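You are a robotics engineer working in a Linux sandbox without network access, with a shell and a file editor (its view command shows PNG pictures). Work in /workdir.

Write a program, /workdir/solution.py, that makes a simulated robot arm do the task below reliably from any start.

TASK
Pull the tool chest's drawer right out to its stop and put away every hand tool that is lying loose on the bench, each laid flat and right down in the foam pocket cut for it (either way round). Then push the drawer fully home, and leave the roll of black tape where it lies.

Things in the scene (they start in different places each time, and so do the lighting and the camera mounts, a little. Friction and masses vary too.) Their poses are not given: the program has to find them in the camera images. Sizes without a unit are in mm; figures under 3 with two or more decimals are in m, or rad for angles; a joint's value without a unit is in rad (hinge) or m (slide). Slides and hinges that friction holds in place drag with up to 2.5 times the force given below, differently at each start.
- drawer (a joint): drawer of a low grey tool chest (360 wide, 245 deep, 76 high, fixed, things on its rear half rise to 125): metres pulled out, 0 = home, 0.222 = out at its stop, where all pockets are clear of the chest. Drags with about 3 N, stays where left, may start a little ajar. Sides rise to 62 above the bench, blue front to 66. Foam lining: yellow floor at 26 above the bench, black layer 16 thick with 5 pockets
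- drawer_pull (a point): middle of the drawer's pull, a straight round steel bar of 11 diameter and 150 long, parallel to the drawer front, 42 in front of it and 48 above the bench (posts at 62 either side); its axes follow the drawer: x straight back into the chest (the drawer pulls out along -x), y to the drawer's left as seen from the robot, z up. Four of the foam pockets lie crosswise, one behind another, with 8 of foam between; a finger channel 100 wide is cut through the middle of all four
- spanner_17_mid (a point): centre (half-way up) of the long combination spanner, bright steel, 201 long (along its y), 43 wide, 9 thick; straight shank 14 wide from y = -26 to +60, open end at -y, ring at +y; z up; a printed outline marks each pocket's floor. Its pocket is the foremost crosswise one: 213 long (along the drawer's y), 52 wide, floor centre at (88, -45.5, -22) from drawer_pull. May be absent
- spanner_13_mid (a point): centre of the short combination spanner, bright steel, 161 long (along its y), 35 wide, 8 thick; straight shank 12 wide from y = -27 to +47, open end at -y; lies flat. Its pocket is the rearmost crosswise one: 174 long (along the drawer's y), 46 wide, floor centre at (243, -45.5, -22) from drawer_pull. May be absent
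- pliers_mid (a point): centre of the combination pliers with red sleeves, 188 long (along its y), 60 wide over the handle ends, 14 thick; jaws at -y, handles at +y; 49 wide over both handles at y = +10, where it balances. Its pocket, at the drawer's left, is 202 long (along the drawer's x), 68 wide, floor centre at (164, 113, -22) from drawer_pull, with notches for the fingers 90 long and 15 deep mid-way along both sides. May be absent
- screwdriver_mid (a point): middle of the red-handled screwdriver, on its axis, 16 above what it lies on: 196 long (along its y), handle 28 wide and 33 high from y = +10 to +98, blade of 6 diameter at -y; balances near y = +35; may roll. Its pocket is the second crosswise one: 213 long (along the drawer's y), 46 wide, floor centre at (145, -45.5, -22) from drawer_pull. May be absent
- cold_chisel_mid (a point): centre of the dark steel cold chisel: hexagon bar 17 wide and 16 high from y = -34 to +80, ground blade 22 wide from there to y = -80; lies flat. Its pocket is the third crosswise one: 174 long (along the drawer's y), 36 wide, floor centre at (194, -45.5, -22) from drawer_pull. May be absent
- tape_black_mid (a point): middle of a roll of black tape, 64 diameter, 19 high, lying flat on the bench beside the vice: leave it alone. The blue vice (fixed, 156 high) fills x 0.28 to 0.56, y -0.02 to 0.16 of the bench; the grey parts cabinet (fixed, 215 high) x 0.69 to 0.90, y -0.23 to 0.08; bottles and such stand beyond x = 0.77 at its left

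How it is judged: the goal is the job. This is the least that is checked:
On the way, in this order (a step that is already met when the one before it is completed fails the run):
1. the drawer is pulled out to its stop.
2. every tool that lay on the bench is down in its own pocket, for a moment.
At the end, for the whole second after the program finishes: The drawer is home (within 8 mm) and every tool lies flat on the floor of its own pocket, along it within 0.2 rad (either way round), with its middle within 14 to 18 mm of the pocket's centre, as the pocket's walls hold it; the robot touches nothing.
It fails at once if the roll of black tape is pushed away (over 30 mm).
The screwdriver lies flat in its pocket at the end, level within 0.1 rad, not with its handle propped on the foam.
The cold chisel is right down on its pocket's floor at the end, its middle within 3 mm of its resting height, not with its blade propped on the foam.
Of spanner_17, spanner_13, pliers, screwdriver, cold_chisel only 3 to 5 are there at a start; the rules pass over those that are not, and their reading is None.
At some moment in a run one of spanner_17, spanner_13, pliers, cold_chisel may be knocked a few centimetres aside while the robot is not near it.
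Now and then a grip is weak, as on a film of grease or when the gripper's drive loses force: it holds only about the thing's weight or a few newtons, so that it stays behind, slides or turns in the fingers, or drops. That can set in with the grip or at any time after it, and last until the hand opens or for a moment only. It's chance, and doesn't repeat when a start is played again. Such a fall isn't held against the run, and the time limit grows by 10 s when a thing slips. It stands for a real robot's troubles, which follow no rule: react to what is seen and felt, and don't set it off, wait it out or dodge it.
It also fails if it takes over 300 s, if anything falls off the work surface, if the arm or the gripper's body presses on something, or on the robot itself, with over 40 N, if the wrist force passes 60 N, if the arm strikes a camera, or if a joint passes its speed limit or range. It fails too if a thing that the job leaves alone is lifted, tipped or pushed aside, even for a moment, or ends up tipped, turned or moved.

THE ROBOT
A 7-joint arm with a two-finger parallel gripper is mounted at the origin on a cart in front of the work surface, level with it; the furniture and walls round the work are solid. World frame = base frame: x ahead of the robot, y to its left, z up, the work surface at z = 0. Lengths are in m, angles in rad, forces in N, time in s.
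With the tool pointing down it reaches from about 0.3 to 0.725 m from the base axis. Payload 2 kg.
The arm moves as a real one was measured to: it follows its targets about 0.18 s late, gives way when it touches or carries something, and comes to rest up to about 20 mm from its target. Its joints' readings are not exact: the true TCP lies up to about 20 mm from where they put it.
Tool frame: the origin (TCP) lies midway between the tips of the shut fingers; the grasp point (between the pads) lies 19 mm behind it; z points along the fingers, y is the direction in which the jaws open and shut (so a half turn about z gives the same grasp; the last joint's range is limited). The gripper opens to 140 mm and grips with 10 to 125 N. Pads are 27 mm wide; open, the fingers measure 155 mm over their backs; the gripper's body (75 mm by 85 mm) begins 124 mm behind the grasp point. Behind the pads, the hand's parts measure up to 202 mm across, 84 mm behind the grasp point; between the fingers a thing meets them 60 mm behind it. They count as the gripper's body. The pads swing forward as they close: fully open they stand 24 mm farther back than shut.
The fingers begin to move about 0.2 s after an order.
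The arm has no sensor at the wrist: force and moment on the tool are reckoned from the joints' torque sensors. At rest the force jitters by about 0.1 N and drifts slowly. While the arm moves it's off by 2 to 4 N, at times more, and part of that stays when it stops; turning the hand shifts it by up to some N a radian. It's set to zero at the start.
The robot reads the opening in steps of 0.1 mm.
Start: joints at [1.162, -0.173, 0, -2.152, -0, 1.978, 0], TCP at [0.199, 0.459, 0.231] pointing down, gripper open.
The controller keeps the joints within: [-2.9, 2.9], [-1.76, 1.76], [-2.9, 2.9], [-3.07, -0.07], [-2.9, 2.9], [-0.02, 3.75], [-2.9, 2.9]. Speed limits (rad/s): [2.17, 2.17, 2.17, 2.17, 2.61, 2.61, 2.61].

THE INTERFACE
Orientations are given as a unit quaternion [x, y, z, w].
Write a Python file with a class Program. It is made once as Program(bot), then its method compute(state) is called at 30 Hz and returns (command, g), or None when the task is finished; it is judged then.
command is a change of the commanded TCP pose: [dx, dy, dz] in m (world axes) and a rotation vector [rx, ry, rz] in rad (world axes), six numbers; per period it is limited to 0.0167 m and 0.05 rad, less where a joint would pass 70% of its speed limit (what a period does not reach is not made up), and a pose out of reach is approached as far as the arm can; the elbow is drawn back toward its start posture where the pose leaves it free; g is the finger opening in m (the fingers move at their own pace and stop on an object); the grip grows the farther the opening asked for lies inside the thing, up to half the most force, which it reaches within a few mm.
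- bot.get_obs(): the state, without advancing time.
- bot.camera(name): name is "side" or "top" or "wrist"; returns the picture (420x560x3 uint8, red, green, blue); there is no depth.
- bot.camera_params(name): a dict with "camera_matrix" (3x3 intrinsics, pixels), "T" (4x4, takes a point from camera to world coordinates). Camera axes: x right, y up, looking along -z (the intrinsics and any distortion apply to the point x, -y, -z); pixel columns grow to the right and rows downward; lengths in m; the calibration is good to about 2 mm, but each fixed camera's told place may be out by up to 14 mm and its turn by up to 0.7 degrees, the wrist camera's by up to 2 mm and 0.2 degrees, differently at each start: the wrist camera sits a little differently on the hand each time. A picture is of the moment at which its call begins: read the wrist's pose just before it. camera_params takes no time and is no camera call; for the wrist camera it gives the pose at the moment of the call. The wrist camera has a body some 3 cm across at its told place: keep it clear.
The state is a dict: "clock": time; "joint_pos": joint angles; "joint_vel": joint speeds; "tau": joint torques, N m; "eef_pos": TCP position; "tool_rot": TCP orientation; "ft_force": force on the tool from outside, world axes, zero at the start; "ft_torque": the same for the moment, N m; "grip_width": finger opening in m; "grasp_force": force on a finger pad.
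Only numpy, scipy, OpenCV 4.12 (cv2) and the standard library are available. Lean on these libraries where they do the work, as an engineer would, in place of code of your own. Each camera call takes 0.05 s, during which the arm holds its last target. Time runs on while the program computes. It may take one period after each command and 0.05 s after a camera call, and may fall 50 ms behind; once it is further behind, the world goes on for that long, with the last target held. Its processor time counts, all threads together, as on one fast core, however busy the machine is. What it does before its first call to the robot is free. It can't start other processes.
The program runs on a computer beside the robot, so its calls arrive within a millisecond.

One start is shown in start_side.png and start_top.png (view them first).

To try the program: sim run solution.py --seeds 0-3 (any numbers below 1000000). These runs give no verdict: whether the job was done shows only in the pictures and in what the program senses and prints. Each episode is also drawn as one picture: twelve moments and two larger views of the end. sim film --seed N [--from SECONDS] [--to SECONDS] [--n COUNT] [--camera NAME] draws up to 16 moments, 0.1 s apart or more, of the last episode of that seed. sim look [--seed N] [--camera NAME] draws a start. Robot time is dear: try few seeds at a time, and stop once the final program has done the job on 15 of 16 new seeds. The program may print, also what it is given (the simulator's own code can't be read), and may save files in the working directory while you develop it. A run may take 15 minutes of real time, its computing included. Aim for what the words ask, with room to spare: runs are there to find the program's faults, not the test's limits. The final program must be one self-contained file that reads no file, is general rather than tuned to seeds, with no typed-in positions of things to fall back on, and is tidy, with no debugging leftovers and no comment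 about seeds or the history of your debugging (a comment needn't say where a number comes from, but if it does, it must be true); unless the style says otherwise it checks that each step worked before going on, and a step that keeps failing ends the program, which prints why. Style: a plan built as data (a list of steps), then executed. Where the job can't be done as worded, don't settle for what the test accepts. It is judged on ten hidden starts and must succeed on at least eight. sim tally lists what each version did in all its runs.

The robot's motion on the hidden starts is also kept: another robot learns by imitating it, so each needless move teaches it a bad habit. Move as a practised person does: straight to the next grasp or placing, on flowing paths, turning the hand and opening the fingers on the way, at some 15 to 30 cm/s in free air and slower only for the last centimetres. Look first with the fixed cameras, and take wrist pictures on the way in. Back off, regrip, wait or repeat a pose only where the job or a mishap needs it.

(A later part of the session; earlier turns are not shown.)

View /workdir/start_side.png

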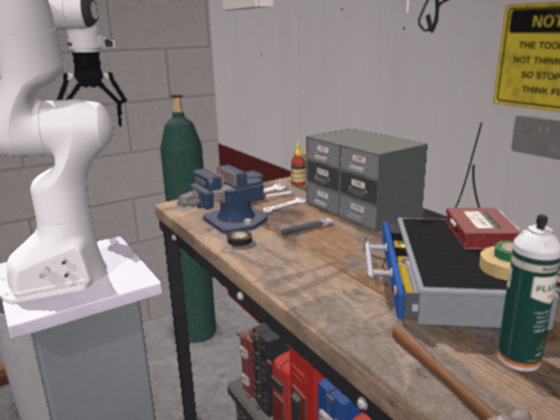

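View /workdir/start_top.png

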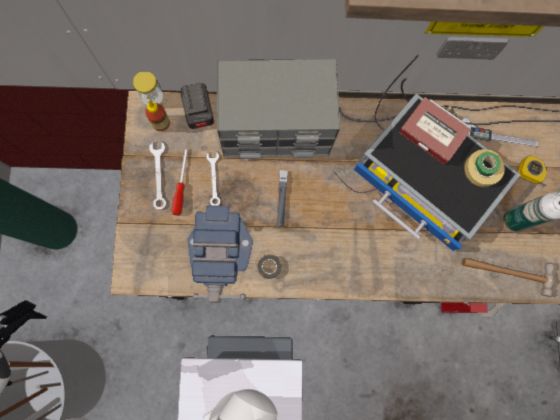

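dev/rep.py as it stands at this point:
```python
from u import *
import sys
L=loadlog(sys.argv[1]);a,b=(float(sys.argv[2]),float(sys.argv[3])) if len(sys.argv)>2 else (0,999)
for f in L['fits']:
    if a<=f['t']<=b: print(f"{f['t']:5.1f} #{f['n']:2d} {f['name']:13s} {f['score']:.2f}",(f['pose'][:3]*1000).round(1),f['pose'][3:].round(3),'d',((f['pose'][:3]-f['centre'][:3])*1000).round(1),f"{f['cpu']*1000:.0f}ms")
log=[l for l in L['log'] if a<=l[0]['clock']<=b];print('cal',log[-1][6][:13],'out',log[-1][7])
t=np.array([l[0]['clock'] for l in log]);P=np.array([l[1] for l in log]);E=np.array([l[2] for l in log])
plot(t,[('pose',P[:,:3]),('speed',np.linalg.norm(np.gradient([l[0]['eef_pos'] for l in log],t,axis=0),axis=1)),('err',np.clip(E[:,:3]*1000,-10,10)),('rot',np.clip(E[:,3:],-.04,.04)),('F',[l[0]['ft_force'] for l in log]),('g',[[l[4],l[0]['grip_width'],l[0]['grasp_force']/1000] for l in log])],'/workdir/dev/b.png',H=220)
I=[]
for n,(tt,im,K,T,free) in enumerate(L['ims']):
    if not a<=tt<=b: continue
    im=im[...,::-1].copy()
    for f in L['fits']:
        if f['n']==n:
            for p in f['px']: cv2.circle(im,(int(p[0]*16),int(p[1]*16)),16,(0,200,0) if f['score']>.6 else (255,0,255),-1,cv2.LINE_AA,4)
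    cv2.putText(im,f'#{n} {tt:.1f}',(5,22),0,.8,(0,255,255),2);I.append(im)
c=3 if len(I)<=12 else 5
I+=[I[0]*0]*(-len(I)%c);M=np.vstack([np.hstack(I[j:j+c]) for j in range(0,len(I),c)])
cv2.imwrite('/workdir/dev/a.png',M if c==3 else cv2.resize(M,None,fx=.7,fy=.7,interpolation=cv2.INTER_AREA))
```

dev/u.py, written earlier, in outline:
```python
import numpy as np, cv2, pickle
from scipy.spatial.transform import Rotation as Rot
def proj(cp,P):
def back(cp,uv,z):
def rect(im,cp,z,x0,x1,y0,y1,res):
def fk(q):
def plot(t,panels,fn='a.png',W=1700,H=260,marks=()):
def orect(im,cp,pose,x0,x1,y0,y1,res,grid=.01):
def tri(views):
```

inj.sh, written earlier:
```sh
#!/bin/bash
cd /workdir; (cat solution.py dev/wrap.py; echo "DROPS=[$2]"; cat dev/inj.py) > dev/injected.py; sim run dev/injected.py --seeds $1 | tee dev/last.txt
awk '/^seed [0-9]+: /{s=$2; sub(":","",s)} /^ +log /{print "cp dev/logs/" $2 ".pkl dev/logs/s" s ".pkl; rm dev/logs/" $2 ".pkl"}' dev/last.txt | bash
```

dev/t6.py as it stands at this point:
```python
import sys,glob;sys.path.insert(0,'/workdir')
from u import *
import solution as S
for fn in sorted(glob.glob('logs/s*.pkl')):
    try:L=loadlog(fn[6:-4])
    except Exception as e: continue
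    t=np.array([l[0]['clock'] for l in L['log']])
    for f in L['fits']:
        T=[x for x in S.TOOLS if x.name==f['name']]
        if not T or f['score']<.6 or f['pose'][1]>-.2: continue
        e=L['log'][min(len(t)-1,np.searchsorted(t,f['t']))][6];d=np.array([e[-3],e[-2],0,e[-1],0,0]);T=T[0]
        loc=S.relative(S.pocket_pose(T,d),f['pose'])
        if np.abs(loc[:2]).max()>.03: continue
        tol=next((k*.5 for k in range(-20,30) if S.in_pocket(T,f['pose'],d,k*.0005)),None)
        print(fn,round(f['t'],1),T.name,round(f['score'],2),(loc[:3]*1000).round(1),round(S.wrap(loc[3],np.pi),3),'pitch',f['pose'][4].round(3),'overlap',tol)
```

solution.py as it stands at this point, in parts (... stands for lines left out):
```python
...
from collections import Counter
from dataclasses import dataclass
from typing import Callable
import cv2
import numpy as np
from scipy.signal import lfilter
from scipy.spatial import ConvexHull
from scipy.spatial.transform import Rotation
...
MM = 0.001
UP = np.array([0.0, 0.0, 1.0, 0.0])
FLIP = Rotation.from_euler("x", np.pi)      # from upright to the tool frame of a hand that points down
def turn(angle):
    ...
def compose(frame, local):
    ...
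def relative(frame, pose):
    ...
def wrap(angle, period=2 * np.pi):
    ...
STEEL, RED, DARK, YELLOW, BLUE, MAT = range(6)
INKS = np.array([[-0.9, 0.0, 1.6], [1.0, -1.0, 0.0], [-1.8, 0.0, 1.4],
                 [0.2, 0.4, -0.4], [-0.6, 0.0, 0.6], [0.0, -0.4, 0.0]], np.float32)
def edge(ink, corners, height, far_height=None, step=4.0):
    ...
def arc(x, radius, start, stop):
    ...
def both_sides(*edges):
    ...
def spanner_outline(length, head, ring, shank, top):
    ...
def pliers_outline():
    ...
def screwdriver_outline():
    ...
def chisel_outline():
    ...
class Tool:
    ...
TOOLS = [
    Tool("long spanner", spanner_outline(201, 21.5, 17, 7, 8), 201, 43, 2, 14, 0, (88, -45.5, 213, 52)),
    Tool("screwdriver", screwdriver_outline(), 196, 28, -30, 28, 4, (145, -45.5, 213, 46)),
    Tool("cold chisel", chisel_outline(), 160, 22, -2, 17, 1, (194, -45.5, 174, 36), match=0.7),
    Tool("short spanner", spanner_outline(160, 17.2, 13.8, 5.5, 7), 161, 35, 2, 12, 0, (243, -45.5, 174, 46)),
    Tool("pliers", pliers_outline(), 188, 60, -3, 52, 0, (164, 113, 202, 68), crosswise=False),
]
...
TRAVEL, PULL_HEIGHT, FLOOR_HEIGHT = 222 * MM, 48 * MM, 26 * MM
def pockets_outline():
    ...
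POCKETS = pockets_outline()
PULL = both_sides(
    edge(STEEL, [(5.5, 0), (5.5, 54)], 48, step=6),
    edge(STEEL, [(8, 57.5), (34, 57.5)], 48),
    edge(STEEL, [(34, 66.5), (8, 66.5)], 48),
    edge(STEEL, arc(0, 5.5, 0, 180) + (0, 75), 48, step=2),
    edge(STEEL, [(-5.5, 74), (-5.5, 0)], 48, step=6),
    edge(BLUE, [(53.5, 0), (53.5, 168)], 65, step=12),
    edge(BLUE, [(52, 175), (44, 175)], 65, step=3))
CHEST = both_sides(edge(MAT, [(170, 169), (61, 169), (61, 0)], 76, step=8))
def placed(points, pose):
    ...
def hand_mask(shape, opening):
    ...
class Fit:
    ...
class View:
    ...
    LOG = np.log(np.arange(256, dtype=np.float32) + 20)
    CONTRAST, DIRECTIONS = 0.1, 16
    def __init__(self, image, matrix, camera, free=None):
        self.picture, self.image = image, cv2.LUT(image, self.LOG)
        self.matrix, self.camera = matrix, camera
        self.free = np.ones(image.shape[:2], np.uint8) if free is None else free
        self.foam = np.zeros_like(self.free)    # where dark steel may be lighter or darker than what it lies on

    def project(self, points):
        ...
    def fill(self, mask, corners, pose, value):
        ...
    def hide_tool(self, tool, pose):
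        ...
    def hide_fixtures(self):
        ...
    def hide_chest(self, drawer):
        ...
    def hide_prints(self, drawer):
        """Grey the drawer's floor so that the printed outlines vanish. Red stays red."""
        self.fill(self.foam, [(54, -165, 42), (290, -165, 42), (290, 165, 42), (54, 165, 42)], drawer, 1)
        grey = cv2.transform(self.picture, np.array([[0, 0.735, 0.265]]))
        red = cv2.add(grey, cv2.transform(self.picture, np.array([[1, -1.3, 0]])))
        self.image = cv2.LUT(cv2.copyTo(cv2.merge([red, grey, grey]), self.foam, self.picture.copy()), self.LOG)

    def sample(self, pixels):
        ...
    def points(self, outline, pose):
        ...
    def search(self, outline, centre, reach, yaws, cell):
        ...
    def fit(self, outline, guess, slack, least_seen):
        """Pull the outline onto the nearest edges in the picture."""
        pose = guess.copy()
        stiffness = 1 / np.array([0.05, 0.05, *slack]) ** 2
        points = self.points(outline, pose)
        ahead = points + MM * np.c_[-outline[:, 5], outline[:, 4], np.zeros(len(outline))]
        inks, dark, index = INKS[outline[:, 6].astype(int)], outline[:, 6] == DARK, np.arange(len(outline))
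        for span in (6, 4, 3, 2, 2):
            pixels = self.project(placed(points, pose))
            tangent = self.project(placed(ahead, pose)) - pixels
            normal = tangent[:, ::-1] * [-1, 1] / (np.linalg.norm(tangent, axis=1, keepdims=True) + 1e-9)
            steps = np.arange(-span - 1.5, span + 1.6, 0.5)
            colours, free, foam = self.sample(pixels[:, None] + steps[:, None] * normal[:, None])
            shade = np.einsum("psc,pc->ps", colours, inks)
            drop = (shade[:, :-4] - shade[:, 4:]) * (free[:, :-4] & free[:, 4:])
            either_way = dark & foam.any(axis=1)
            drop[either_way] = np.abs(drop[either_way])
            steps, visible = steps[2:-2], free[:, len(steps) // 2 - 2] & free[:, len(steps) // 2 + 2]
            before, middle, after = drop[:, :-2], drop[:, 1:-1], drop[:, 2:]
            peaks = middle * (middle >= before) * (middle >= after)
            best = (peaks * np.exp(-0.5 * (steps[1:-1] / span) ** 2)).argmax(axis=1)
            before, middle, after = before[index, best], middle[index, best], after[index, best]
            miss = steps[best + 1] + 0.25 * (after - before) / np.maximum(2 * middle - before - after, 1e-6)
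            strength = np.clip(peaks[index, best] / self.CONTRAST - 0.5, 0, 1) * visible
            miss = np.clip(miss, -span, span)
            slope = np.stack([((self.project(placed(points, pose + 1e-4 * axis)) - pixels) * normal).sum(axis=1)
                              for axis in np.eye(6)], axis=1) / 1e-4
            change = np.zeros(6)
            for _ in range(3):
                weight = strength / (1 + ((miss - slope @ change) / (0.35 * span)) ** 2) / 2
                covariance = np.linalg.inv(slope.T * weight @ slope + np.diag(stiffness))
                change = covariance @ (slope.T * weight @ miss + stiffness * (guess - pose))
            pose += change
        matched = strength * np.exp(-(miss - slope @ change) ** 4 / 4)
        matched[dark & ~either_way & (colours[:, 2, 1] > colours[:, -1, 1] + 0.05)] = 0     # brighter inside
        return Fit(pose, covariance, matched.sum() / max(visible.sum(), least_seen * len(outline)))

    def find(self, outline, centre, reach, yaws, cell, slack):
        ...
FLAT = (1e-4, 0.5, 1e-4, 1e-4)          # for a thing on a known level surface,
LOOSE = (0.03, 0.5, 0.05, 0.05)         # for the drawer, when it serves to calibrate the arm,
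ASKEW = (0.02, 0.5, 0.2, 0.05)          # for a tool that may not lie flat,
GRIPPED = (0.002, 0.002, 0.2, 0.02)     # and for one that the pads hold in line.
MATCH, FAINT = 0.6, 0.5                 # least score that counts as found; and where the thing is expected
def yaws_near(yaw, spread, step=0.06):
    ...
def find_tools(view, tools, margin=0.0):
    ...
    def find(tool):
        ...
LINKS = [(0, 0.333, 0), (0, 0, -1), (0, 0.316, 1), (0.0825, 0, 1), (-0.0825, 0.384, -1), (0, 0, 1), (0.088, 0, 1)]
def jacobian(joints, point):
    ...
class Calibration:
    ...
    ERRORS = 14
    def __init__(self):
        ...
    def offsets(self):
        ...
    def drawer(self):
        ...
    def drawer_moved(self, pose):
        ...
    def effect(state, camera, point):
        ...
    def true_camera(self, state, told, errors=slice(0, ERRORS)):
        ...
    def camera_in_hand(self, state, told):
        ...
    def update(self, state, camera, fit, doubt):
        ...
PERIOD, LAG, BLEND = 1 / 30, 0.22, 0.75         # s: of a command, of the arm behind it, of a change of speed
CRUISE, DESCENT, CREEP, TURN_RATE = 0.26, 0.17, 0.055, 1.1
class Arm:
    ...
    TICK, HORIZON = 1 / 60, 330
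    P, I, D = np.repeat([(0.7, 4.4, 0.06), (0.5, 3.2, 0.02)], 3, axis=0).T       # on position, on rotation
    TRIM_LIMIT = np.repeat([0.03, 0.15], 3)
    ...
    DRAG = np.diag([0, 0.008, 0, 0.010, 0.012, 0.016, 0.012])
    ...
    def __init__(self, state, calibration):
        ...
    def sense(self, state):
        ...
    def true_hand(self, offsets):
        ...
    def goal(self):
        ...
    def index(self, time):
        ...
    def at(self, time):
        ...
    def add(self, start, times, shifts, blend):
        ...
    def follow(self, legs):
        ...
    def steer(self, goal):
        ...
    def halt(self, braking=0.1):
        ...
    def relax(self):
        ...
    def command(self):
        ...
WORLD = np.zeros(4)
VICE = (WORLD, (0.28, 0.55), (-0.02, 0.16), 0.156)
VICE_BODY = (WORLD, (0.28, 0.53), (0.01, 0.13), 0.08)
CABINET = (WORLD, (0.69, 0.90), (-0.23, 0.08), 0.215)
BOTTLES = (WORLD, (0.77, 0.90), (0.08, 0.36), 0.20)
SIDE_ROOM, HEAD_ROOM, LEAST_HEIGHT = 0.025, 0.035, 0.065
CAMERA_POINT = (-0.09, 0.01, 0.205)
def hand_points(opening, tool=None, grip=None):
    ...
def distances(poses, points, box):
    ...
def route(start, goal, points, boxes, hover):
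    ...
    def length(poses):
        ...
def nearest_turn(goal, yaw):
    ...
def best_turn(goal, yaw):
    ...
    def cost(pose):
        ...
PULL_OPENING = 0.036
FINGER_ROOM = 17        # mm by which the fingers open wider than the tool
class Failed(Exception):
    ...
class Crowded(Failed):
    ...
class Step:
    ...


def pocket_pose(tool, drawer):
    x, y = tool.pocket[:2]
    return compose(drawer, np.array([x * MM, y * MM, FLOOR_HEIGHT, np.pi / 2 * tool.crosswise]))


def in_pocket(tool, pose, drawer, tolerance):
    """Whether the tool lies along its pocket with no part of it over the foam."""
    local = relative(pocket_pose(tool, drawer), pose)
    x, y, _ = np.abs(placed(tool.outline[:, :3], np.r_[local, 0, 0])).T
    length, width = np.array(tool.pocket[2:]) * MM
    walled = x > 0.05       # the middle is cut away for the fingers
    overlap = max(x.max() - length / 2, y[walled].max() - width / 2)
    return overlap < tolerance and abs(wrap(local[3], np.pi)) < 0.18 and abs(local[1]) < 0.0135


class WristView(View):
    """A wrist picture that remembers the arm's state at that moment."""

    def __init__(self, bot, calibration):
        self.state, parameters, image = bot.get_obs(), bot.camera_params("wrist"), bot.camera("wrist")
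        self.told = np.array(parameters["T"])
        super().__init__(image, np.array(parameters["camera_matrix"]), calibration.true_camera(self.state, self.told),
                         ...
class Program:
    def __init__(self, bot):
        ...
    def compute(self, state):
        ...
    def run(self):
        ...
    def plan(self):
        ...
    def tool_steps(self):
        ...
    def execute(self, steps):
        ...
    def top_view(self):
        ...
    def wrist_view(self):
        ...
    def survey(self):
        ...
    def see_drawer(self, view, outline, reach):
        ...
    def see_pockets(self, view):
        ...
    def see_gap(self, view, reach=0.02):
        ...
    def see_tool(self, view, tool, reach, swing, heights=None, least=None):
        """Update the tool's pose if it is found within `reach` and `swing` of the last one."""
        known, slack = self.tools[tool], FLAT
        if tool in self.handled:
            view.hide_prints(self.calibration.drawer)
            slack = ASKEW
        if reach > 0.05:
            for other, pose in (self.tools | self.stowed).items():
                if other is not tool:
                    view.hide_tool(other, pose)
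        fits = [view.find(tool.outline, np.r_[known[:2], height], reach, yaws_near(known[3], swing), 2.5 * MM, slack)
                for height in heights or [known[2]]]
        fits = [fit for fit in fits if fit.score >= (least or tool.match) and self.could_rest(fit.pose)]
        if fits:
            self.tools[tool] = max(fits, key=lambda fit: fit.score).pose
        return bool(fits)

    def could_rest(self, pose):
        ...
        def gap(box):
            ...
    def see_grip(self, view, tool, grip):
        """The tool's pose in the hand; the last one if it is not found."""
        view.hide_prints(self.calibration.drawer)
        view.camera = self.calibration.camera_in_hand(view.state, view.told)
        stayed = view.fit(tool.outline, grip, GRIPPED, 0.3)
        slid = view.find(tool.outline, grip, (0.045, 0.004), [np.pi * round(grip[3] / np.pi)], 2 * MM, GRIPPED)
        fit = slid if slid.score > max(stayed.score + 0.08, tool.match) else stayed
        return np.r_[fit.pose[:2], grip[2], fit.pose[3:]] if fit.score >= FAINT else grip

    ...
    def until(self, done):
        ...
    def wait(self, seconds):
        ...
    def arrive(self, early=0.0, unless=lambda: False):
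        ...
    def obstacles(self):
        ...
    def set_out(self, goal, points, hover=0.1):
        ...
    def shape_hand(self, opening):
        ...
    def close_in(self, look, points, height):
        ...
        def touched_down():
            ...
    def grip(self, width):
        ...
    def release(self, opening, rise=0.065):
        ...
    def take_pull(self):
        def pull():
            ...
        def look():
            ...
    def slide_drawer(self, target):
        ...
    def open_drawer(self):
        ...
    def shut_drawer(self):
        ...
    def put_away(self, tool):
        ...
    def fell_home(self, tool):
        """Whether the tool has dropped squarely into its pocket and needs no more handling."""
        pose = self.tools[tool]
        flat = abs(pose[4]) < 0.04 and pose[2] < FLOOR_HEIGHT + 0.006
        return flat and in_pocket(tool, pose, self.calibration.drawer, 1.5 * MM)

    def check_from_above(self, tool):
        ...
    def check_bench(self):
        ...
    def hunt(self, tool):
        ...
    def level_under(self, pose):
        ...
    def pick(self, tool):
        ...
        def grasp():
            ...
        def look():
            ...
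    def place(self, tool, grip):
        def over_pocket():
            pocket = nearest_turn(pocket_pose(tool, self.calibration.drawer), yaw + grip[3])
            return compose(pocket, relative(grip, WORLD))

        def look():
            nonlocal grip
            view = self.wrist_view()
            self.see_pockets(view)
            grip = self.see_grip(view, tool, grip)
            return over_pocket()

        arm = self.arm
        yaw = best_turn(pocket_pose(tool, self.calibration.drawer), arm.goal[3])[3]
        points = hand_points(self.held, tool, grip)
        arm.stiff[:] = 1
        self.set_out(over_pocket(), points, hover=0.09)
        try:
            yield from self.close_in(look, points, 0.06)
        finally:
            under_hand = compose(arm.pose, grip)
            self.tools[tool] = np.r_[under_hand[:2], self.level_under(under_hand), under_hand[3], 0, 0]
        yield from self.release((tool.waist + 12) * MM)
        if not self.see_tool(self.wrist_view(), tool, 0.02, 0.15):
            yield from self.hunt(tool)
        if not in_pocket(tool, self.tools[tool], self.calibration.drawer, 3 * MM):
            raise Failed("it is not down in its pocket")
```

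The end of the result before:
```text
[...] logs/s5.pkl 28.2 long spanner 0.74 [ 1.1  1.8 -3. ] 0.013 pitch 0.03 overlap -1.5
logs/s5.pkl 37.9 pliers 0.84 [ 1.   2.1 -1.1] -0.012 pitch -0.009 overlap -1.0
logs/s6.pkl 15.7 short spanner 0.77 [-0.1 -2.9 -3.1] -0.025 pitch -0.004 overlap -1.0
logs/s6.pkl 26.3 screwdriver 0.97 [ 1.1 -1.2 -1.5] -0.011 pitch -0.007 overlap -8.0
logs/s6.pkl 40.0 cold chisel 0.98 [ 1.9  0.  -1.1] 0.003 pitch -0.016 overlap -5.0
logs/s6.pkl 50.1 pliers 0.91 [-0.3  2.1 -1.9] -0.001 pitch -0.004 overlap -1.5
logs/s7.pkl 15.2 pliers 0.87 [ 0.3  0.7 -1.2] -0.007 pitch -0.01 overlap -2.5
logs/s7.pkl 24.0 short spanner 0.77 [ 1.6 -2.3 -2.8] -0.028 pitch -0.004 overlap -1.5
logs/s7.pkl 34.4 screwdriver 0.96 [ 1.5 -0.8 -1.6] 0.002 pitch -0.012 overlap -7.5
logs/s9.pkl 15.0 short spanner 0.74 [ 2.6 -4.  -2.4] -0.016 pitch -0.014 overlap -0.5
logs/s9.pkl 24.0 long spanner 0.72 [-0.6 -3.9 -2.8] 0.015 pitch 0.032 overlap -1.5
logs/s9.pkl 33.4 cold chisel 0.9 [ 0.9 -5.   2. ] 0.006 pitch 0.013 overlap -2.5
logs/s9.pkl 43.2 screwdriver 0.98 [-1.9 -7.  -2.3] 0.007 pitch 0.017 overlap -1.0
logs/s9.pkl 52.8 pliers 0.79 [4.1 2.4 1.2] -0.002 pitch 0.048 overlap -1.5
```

```bash
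cd /workdir && cat > /tmp/p.py <<'EOF'
s=open('/workdir/solution.py').read()
def rep(a,b):
    global s
    assert s.count(a)==1,(s.count(a),a)
    s=s.replace(a,b)
i=s.index('def in_pocket(');j=s.index('class WristView')
s=s[:i]+'''def in_pocket(tool, pose, drawer):
    """Whether the tool lies along its pocket and off the foam. One that touches an end wall has to look level."""
    local = relative(pocket_pose(tool, drawer), pose)
    x, y, _ = np.abs(placed(tool.outline[:, :3], np.r_[local, 0, 0])).T / MM
    length, width = tool.pocket[2:]
    end_gap = (length - tool.length) / 2 - abs(local[0]) / MM
    side_gap = width / 2 - y[x > 50].max()          # the middle is cut away for the fingers
    aligned = abs(wrap(local[3], np.pi)) < 0.18 and abs(local[1]) < 0.0135
    return aligned and side_gap > -3 and end_gap > (-2 if abs(pose[4]) < 0.035 else 1.5)


'''+s[j:]
rep('self.calibration.drawer, 1.5 * MM)','self.calibration.drawer)')
rep('self.calibration.drawer, 3 * MM)','self.calibration.drawer)')
rep('flat = abs(pose[4]) < 0.04 and','flat = abs(pose[4]) < 0.05 and')
open('/workdir/solution.py','w').write(s)
EOF
python3 /tmp/p.py; cd dev; python3 rep.py 4 19 26.5
```

View /workdir/dev/a.png

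```text
 19.1 #12 cold chisel   1.00 [644.6  82.6  -0. ] [-0.02  0.    0.  ] d [-1.6  6.7  0. ] 12ms
 19.5 #13 cold chisel   1.00 [644.6  83.5  -0. ] [-0.021 -0.    -0.   ] d [-0.   0.9 -0. ] 13ms
 24.2 #14 pockets       0.95 [ 394.3 -283.3   -0.6] [-0.72  -0.006 -0.003] d [ 0.6  0.1 -0.6] 23ms
 24.2 #14 cold chisel   0.96 [ 1.5 -0.2 -2. ] [ 0.005 -0.029  0.   ] d [ 0.8 -0.2 -0.1] 12ms
 24.6 #15 pockets       1.00 [ 394.4 -282.9   -0.6] [-0.717 -0.004 -0.002] d [ 0.5  0.1 -0.6] 16ms
 24.6 #15 cold chisel   0.72 [-5.2 -0.4 -1.9] [-0.002 -0.032  0.   ] d [-6.8 -0.2  0. ] 16ms
 25.8 #16 cold chisel   0.93 [ 515.6 -438.8   26.1] [ 0.863 -0.01   0.001] d [4.1 5.1 0.1] 12ms
 25.8 #17 pliers        1.00 [670.1 235.7  -0. ] [ 0.097  0.    -0.   ] d [ 0.  0. -0.] 28ms
cal [ 0.0002  0.0046 -0.0005 -0.0037  0.0158 -0.0108 -0.0039 -0.0004 -0.0005  0.      0.     -0.      0.0001] out 0.222
```

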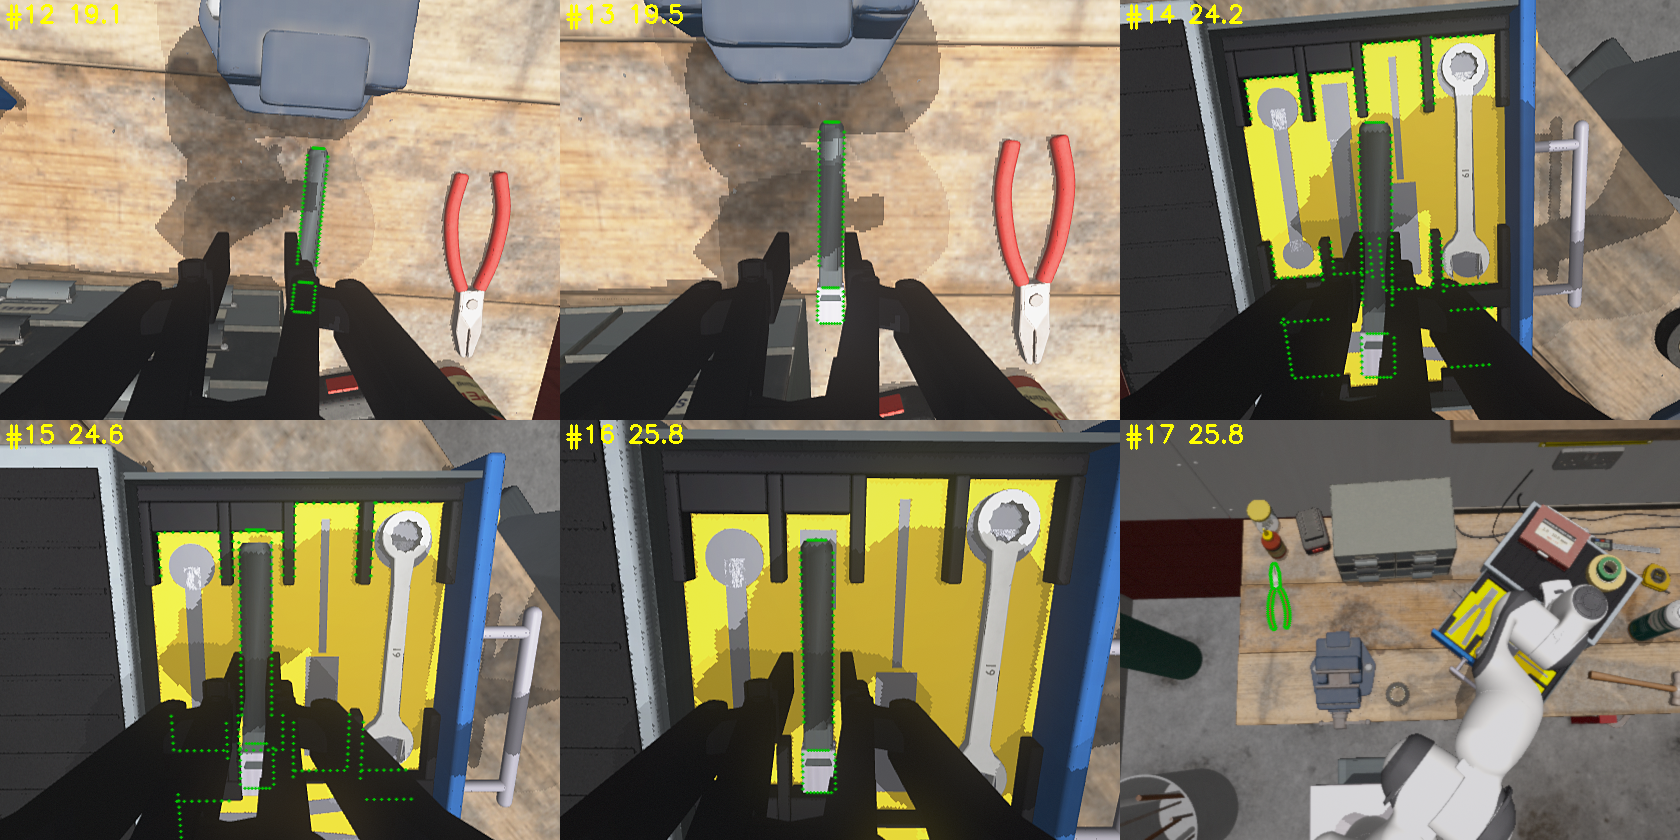

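```bash
cd /workdir && dev/inj.sh 11 "-1.008,None,None,None,0.17"
```

```text
seed 11: ran (82.03 s, 1.32 s of it while the program computed)
  peaks (forces smoothed over 0.04 s; joint_speed as a share of its limit): {'wrist_N': 17.69, 'joint_speed': 0.55}
  printed:
    inject 13.9 [ 0.583 -0.305  0.089 -0.692]
    14.5 s, put away the pliers: it slipped out of the fingers
    39.7 s, put away the long spanner: it slipped out of the fingers
    inject 53.7 [0.433 0.167 0.189 0.03 ]
    54.1 s, put away the cold chisel: it slipped out of the fingers
    69.2 s, put away the cold chisel: it is not down in its pocket
    done: the tools are put away and the drawer is home
    log 266138
seed 11 drawn, picture: /workdir/pics/film_20_11.png
1 run
```

```bash
cd /workdir/dev && python3 rep.py 11 53 77
```

View /workdir/dev/a.png

```text
 54.5 #35 cold chisel   0.55 [462.5  22.7 -11.3] [-0.072  0.03  -0.004] d [ 11.3 -24.2 -11.3] 16ms
 54.5 #35 cold chisel   0.53 [463.9  22.8 -13.5] [3.098 0.014 0.005] d [ 12.7 -24.2 -13.5] 78ms
 54.5 #35 cold chisel   0.53 [312.   -3.8  40.7] [-1.592 -0.045  0.002] d [-139.2  -50.8    5.7] 84ms
 54.5 #35 cold chisel   0.52 [ 487.  -128.5  162.5] [ 0.812  0.097 -0.027] d [  35.8 -175.4   32.5] 76ms
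 55.9 #36 cold chisel   0.23 [488.   43.9  -0.4] [ 0.484 -0.008  0.   ] d [36.8 -3.  -0.4] 19ms
 55.9 #36 cold chisel   0.62 [344.8  77.8 -19.7] [ 1.549 -0.066 -0.003] d [-106.4   30.9  -19.7] 103ms
 55.9 #36 cold chisel   0.49 [345.5  54.8  -2.3] [-1.586 -0.068  0.008] d [-105.7    7.8  -37.3] 100ms
 55.9 #36 cold chisel   0.34 [517.9 101.6 141. ] [-0.09   0.055  0.002] d [66.7 54.6 11. ] 99ms
 58.7 #37 cold chisel   0.53 [460.3  22.9   5.4] [ 0.085 -0.093  0.   ] d [  9.1 -24.1   5.4] 15ms
 58.7 #37 cold chisel   0.94 [634.   87.   -6.6] [-0.085  0.022 -0.001] d [182.8  40.   -6.6] 78ms
 58.7 #37 cold chisel   0.94 [625.1  83.1  26. ] [-0.074  0.099 -0.003] d [173.9  36.2  -9. ] 87ms
 58.7 #37 cold chisel   0.89 [601.5  72.6 115.7] [-0.05   0.256 -0.009] d [150.3  25.7 -14.3] 80ms
 61.5 #38 cold chisel   0.91 [637.5  84.5 -31.7] [-0.117 -0.054 -0.007] d [  3.5  -2.5 -25.1] 16ms
 61.5 #38 cold chisel   0.91 [637.5  84.5 -31.7] [-0.117 -0.054 -0.007] d [  3.5  -2.5 -25.1] 77ms
 61.5 #38 cold chisel   0.91 [637.5  84.5 -31.7] [-0.117 -0.054 -0.007] d [  3.5  -2.5 -25.1] 16ms
 62.1 #39 cold chisel   0.92 [635.5  82.2  -1.4] [-0.105 -0.024  0.   ] d [ 1.5 -4.8  5.3] 16ms
 62.8 #40 cold chisel   0.92 [635.4  82.2  -2.1] [-0.105 -0.035  0.004] d [-0.1  0.  -0.7] 15ms
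 67.6 #41 pockets       0.72 [ 389.9 -295.     9.2] [-0.703  0.035 -0.006] d [ 0.2 -0.5  9.2] 17ms
 67.6 #41 cold chisel   0.58 [-38.7   5.3  -2.8] [0.    0.057 0.   ] d [-40.9   5.3   0.4] 4ms
 68.0 #42 pockets       0.90 [ 390.6 -294.8   -1.2] [-0.702 -0.004  0.001] d [ 0.2  0.3 -1.2] 16ms
 68.0 #42 cold chisel   0.93 [-3.6 -0.2 -3.4] [ 0.    -0.015  0.   ] d [-7.1 -0.  -0.1] 4ms
 69.2 #43 cold chisel   0.83 [ 502.8 -461.6   27.3] [0.852 0.214 0.005] d [-7.3 -7.8  1.3] 12ms
 69.6 #44 cold chisel   0.94 [ 509.1 -454.    29.6] [0.865 0.085 0.004] d [6.3 7.6 2.3] 16ms
 69.6 #45 cold chisel   0.91 [ 510.  -453.3   25.5] [ 0.871 -0.013 -0.005] d [ 0.9  0.7 -4.1] 12ms
 70.0 #46 cold chisel   0.94 [ 509.8 -453.4   26.2] [ 0.869 -0.013 -0.002] d [-0.2 -0.1  0.7] 12ms
 71.8 #47 pockets       0.99 [ 390.4 -294.5   -0.9] [-0.702 -0.001 -0.003] d [ 0.1  0.3 -0.9] 18ms
 71.8 #47 cold chisel   0.85 [ 9.   0.  -1.1] [ 0.    -0.011  0.   ] d [-7.8  0.  -0.1] 8ms
 72.1 #48 pockets       0.99 [ 390.5 -294.1   -0.4] [-0.702  0.001 -0.001] d [-0.   0.1 -0.4] 16ms
 72.1 #48 cold chisel   0.69 [ 5.9  1.1 -0.4] [-0.     0.178 -0.001] d [-10.7   1.    0.6] 4ms
 73.5 #49 cold chisel   0.99 [ 508.2 -453.    25.6] [ 0.874 -0.009 -0.002] d [ 0.4 -0.5 -0.4] 16ms
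 74.9 #50 pull          0.83 [ 389.9 -293.1    7.2] [-0.703  0.049  0.011] d [-0.6  1.   7.2] 16ms
 74.9 #50 chest         0.00 [ 539.3 -458.1    0. ] [-0.702  0.     0.   ] d [-21. -21.   0.] 8ms
 75.4 #51 pull          0.95 [ 391.4 -292.9   -1.9] [-0.704  0.001  0.013] d [ 0.6  0.8 -1.9] 15ms
 75.4 #51 chest         0.00 [ 540.1 -457.2    0. ] [-0.702  0.     0.   ] d [-21. -21.   0.] 8ms
cal [ 0.0004  0.0051 -0.0021 -0.0062  0.0175 -0.0075 -0.008   0.0009  0.0005  0.0002 -0.0004  0.0004  0.    ] out 0.222
```

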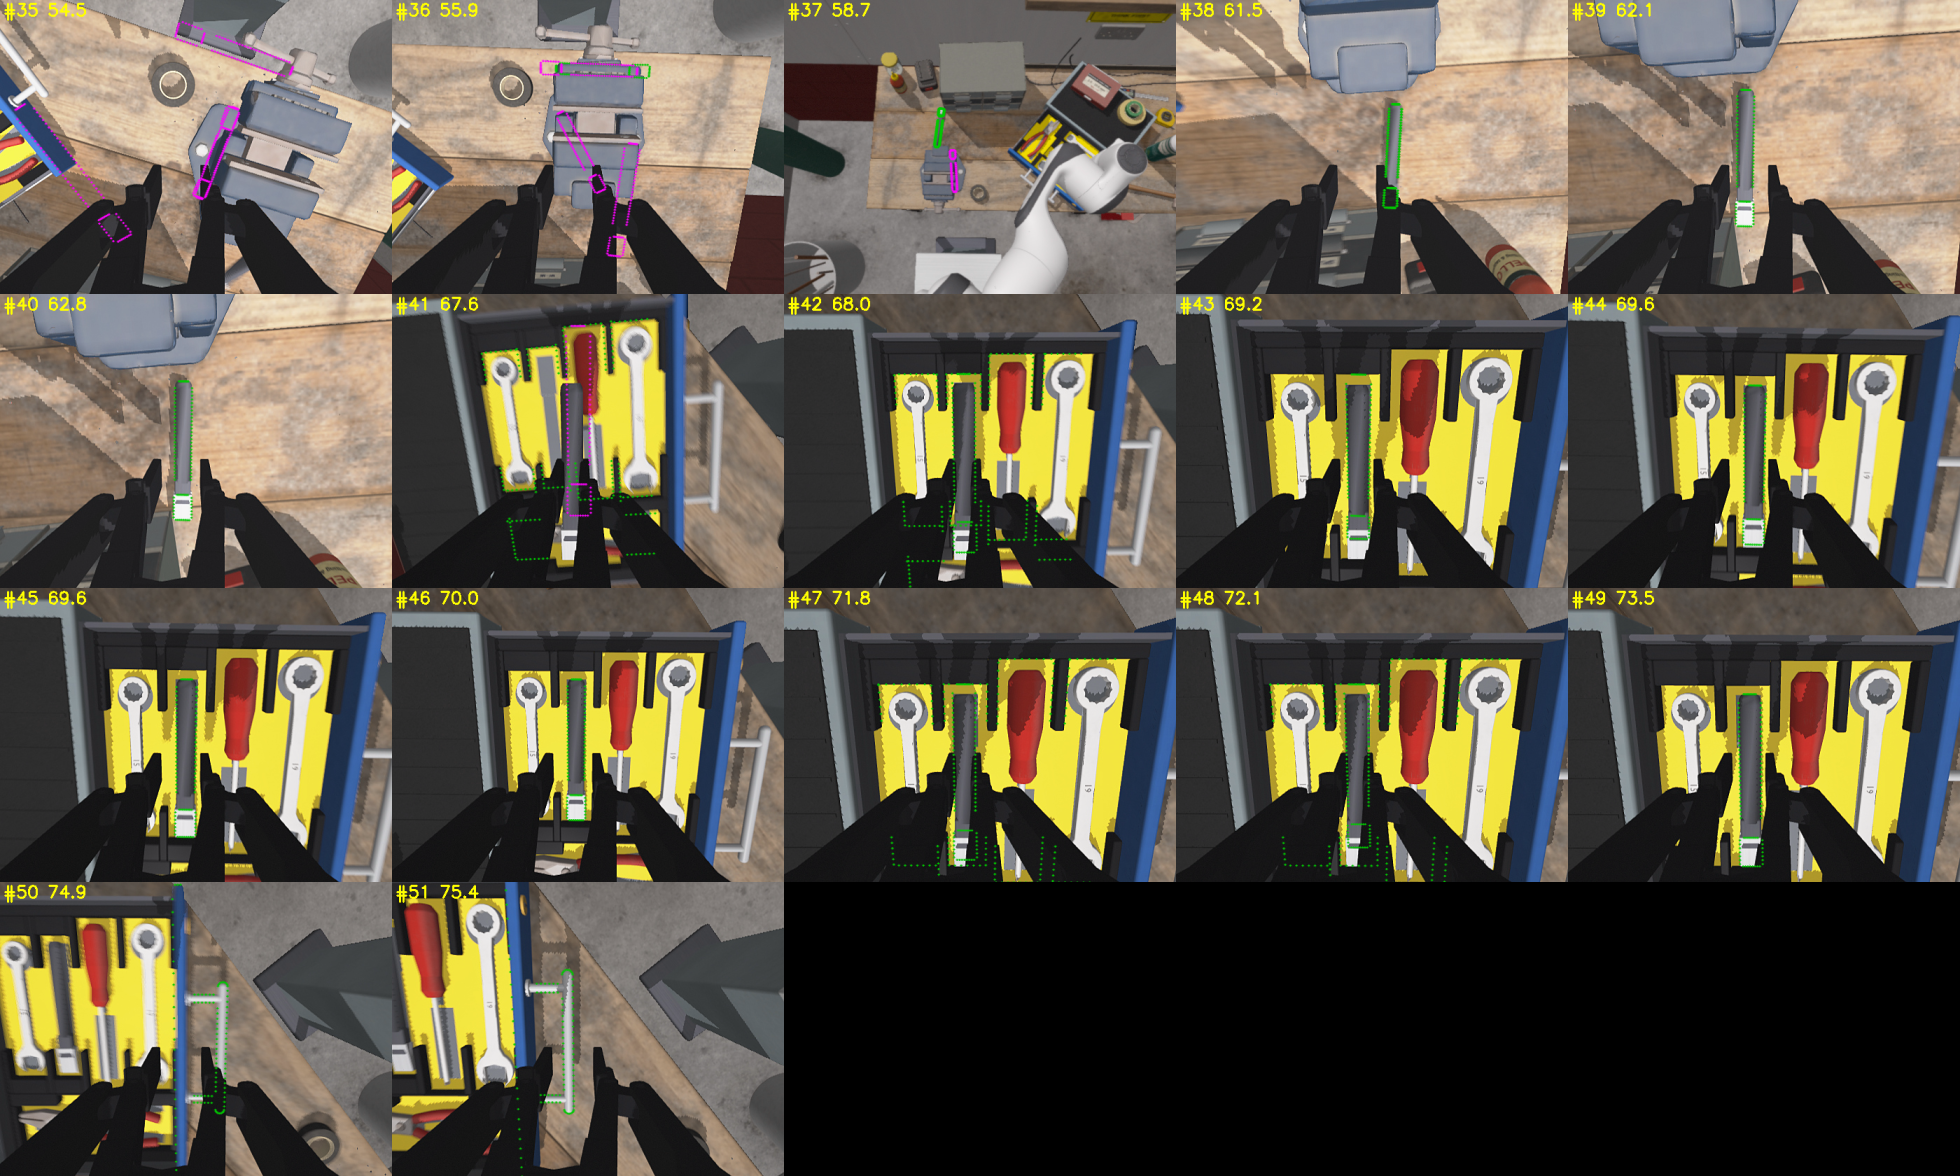

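```bash
cd /workdir && cp solution.py dev/v10.py && cat > /tmp/p.py <<'EOF'
s=open('/workdir/solution.py').read()
def rep(a,b):
    global s
    assert s.count(a)==1,(s.count(a),a)
    s=s.replace(a,b)
rep('''        self.fill(self.foam, [(54, -165, 42), (290, -165, 42), (290, 165, 42), (54, 165, 42)], drawer, 1)
''','''        lining = [(54, -165, 42), (290, -165, 42), (290, 165, 42), (54, 165, 42)]
        inside = self.fill(np.zeros_like(self.free), lining, drawer, 1)
        yellow = cv2.transform(self.picture, np.array([[0, 1, -1.0]])) > 30
        self.foam = inside * (1 - cv2.dilate(yellow.astype(np.uint8), np.ones((7, 7))))
''')
rep('self.foam, self.picture.copy()','inside, self.picture.copy()')
rep('''# where dark steel may be lighter or darker than what it lies on''','''# the black foam, against which dark steel may look light''')
rep('''            either_way = dark & foam.any(axis=1)
            drop[either_way] = np.abs(drop[either_way])
''','''            drop = np.where(dark[:, None] & foam[:, 2:-2], np.abs(drop), drop)
''')
rep('''        matched[dark & ~either_way & (colours[:, 2, 1] > colours[:, -1, 1] + 0.05)] = 0     # brighter inside
''','''        brighter_inside = colours[:, 2, 1] > colours[:, -1, 1] + 0.05
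        matched[dark & brighter_inside & ~foam[index, best + 3]] = 0
''')
open('/workdir/solution.py','w').write(s)
EOF
python3 /tmp/p.py; cat > dev/t7.py <<'EOF'
import sys,glob;sys.path.insert(0,'/workdir')
from u import *
import solution as S, v10 as O
for fn in sorted(glob.glob('logs/s*.pkl')):
    try:L=loadlog(fn[6:-4])
    except Exception as e: continue
    t=np.array([l[0]['clock'] for l in L['log']])
    for f in L['fits']:
        if f['name']!='cold chisel' or 'cam' not in f: continue
        hand=np.abs(f['centre'][:2]).max()<.1
        if not hand and f['centre'][1]>-.2: continue
        e=L['log'][min(len(t)-1,np.searchsorted(t,f['t']))][6];d=np.array([e[-3],e[-2],0,e[-1],0,0])
        tt,im,K,T,free=L['ims'][f['n']];out=[]
        for M in (O,S):
            v=M.View(im,K,T,free.copy());v.hide_prints(d);v.camera=f['cam'];o=M.TOOLS[2].outline
            if hand:
                c=f['centre'];a=v.fit(o,c,M.GRIPPED,.3);b=v.find(o,c,(.045,.004),[np.pi*round(c[3]/np.pi)],.002,M.GRIPPED)
                out.append(f"stay {a.score:.2f} {a.pose[0]*1e3:5.1f} slid {b.score:.2f} {b.pose[0]*1e3:5.1f}")
            else:
                b=v.find(o,f['centre'],.02,M.yaws_near(f['pose'][3],.15),.0025,M.ASKEW);l=S.relative(S.pocket_pose(S.TOOLS[2],d),b.pose)
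                out.append(f"pock {b.score:.2f} x {l[0]*1e3:5.1f} z {l[2]*1e3:5.1f} p {b.pose[4]:5.2f}")
        print(fn[5:],f['n'],' | '.join(out))
EOF
cd dev; python3 t7.py
```

```text
s0.pkl 20 stay 0.94   3.0 slid 0.94   3.0 | stay 0.96   3.0 slid 0.94   3.0
s0.pkl 21 stay 1.00   1.8 slid 0.96  -4.8 | stay 1.00   1.7 slid 1.00   2.0
s0.pkl 22 pock 0.86 x   3.8 z  -1.6 p -0.02 | pock 0.86 x   3.8 z  -1.6 p -0.02
s11.pkl 41 stay 0.98   3.5 slid 0.57 -39.3 | stay 0.95   3.5 slid 0.95   3.5
s11.pkl 42 stay 1.00   3.1 slid 0.92  -3.6 | stay 1.00   3.1 slid 1.00   3.1
s11.pkl 43 pock 0.93 x   0.4 z   5.5 p  0.11 | pock 0.94 x   0.6 z   4.7 p  0.09
s11.pkl 44 pock 0.94 x   0.8 z   3.0 p  0.08 | pock 0.94 x   0.8 z   3.0 p  0.08
s11.pkl 45 pock 0.91 x   1.8 z  -0.5 p -0.01 | pock 0.94 x   0.9 z   2.9 p  0.07
s11.pkl 46 pock 0.94 x   1.6 z   0.2 p -0.01 | pock 0.94 x   1.6 z   0.2 p -0.01
s11.pkl 47 stay 0.93  16.6 slid 0.86   9.0 | stay 0.93  16.6 slid 0.93  16.5
s11.pkl 48 stay 0.91  16.6 slid 0.84   9.0 | stay 0.91  16.6 slid 0.91  16.6
s11.pkl 49 pock 0.99 x   0.2 z  -0.6 p -0.01 | pock 0.99 x   0.2 z  -0.6 p -0.01
s3.pkl 26 stay 0.93   1.6 slid 0.59 -40.3 | stay 0.90   1.6 slid 0.90   1.6
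s3.pkl 27 stay 0.95   1.3 slid 0.97   1.7 | stay 0.95   1.3 slid 0.97   1.7
s3.pkl 28 pock 0.94 x   1.9 z  -1.7 p -0.01 | pock 0.94 x   1.9 z  -1.7 p -0.01
s4.pkl 14 stay 0.96   1.5 slid 0.73 -39.0 | stay 0.96   1.5 slid 0.96   1.5
s4.pkl 15 stay 0.98   1.6 slid 0.95  -4.0 | stay 0.98   1.6 slid 0.71  -5.2
s4.pkl 16 pock 0.93 x   7.5 z   0.1 p -0.01 | pock 0.93 x   7.5 z   0.1 p -0.01
s6.pkl 23 stay 1.00   1.6 slid 1.00   1.6 | stay 0.95   1.6 slid 0.95   1.6
s6.pkl 24 stay 1.00   1.5 slid 0.93  -3.8 | stay 1.00   1.5 slid 1.00   1.5
s6.pkl 25 pock 0.98 x   1.9 z  -1.1 p -0.02 | pock 0.98 x   1.9 z  -1.1 p -0.02
s9.pkl 19 stay 1.00  -3.0 slid 0.78 -41.2 | stay 1.00  -3.0 slid 0.99  -3.0
s9.pkl 20 stay 0.97  -5.4 slid 0.97  -5.2 | stay 0.98  -3.1 slid 0.98  -2.9
s9.pkl 21 pock 0.93 x   1.7 z  -0.5 p -0.02 | pock 0.93 x   1.7 z  -0.6 p -0.01
```

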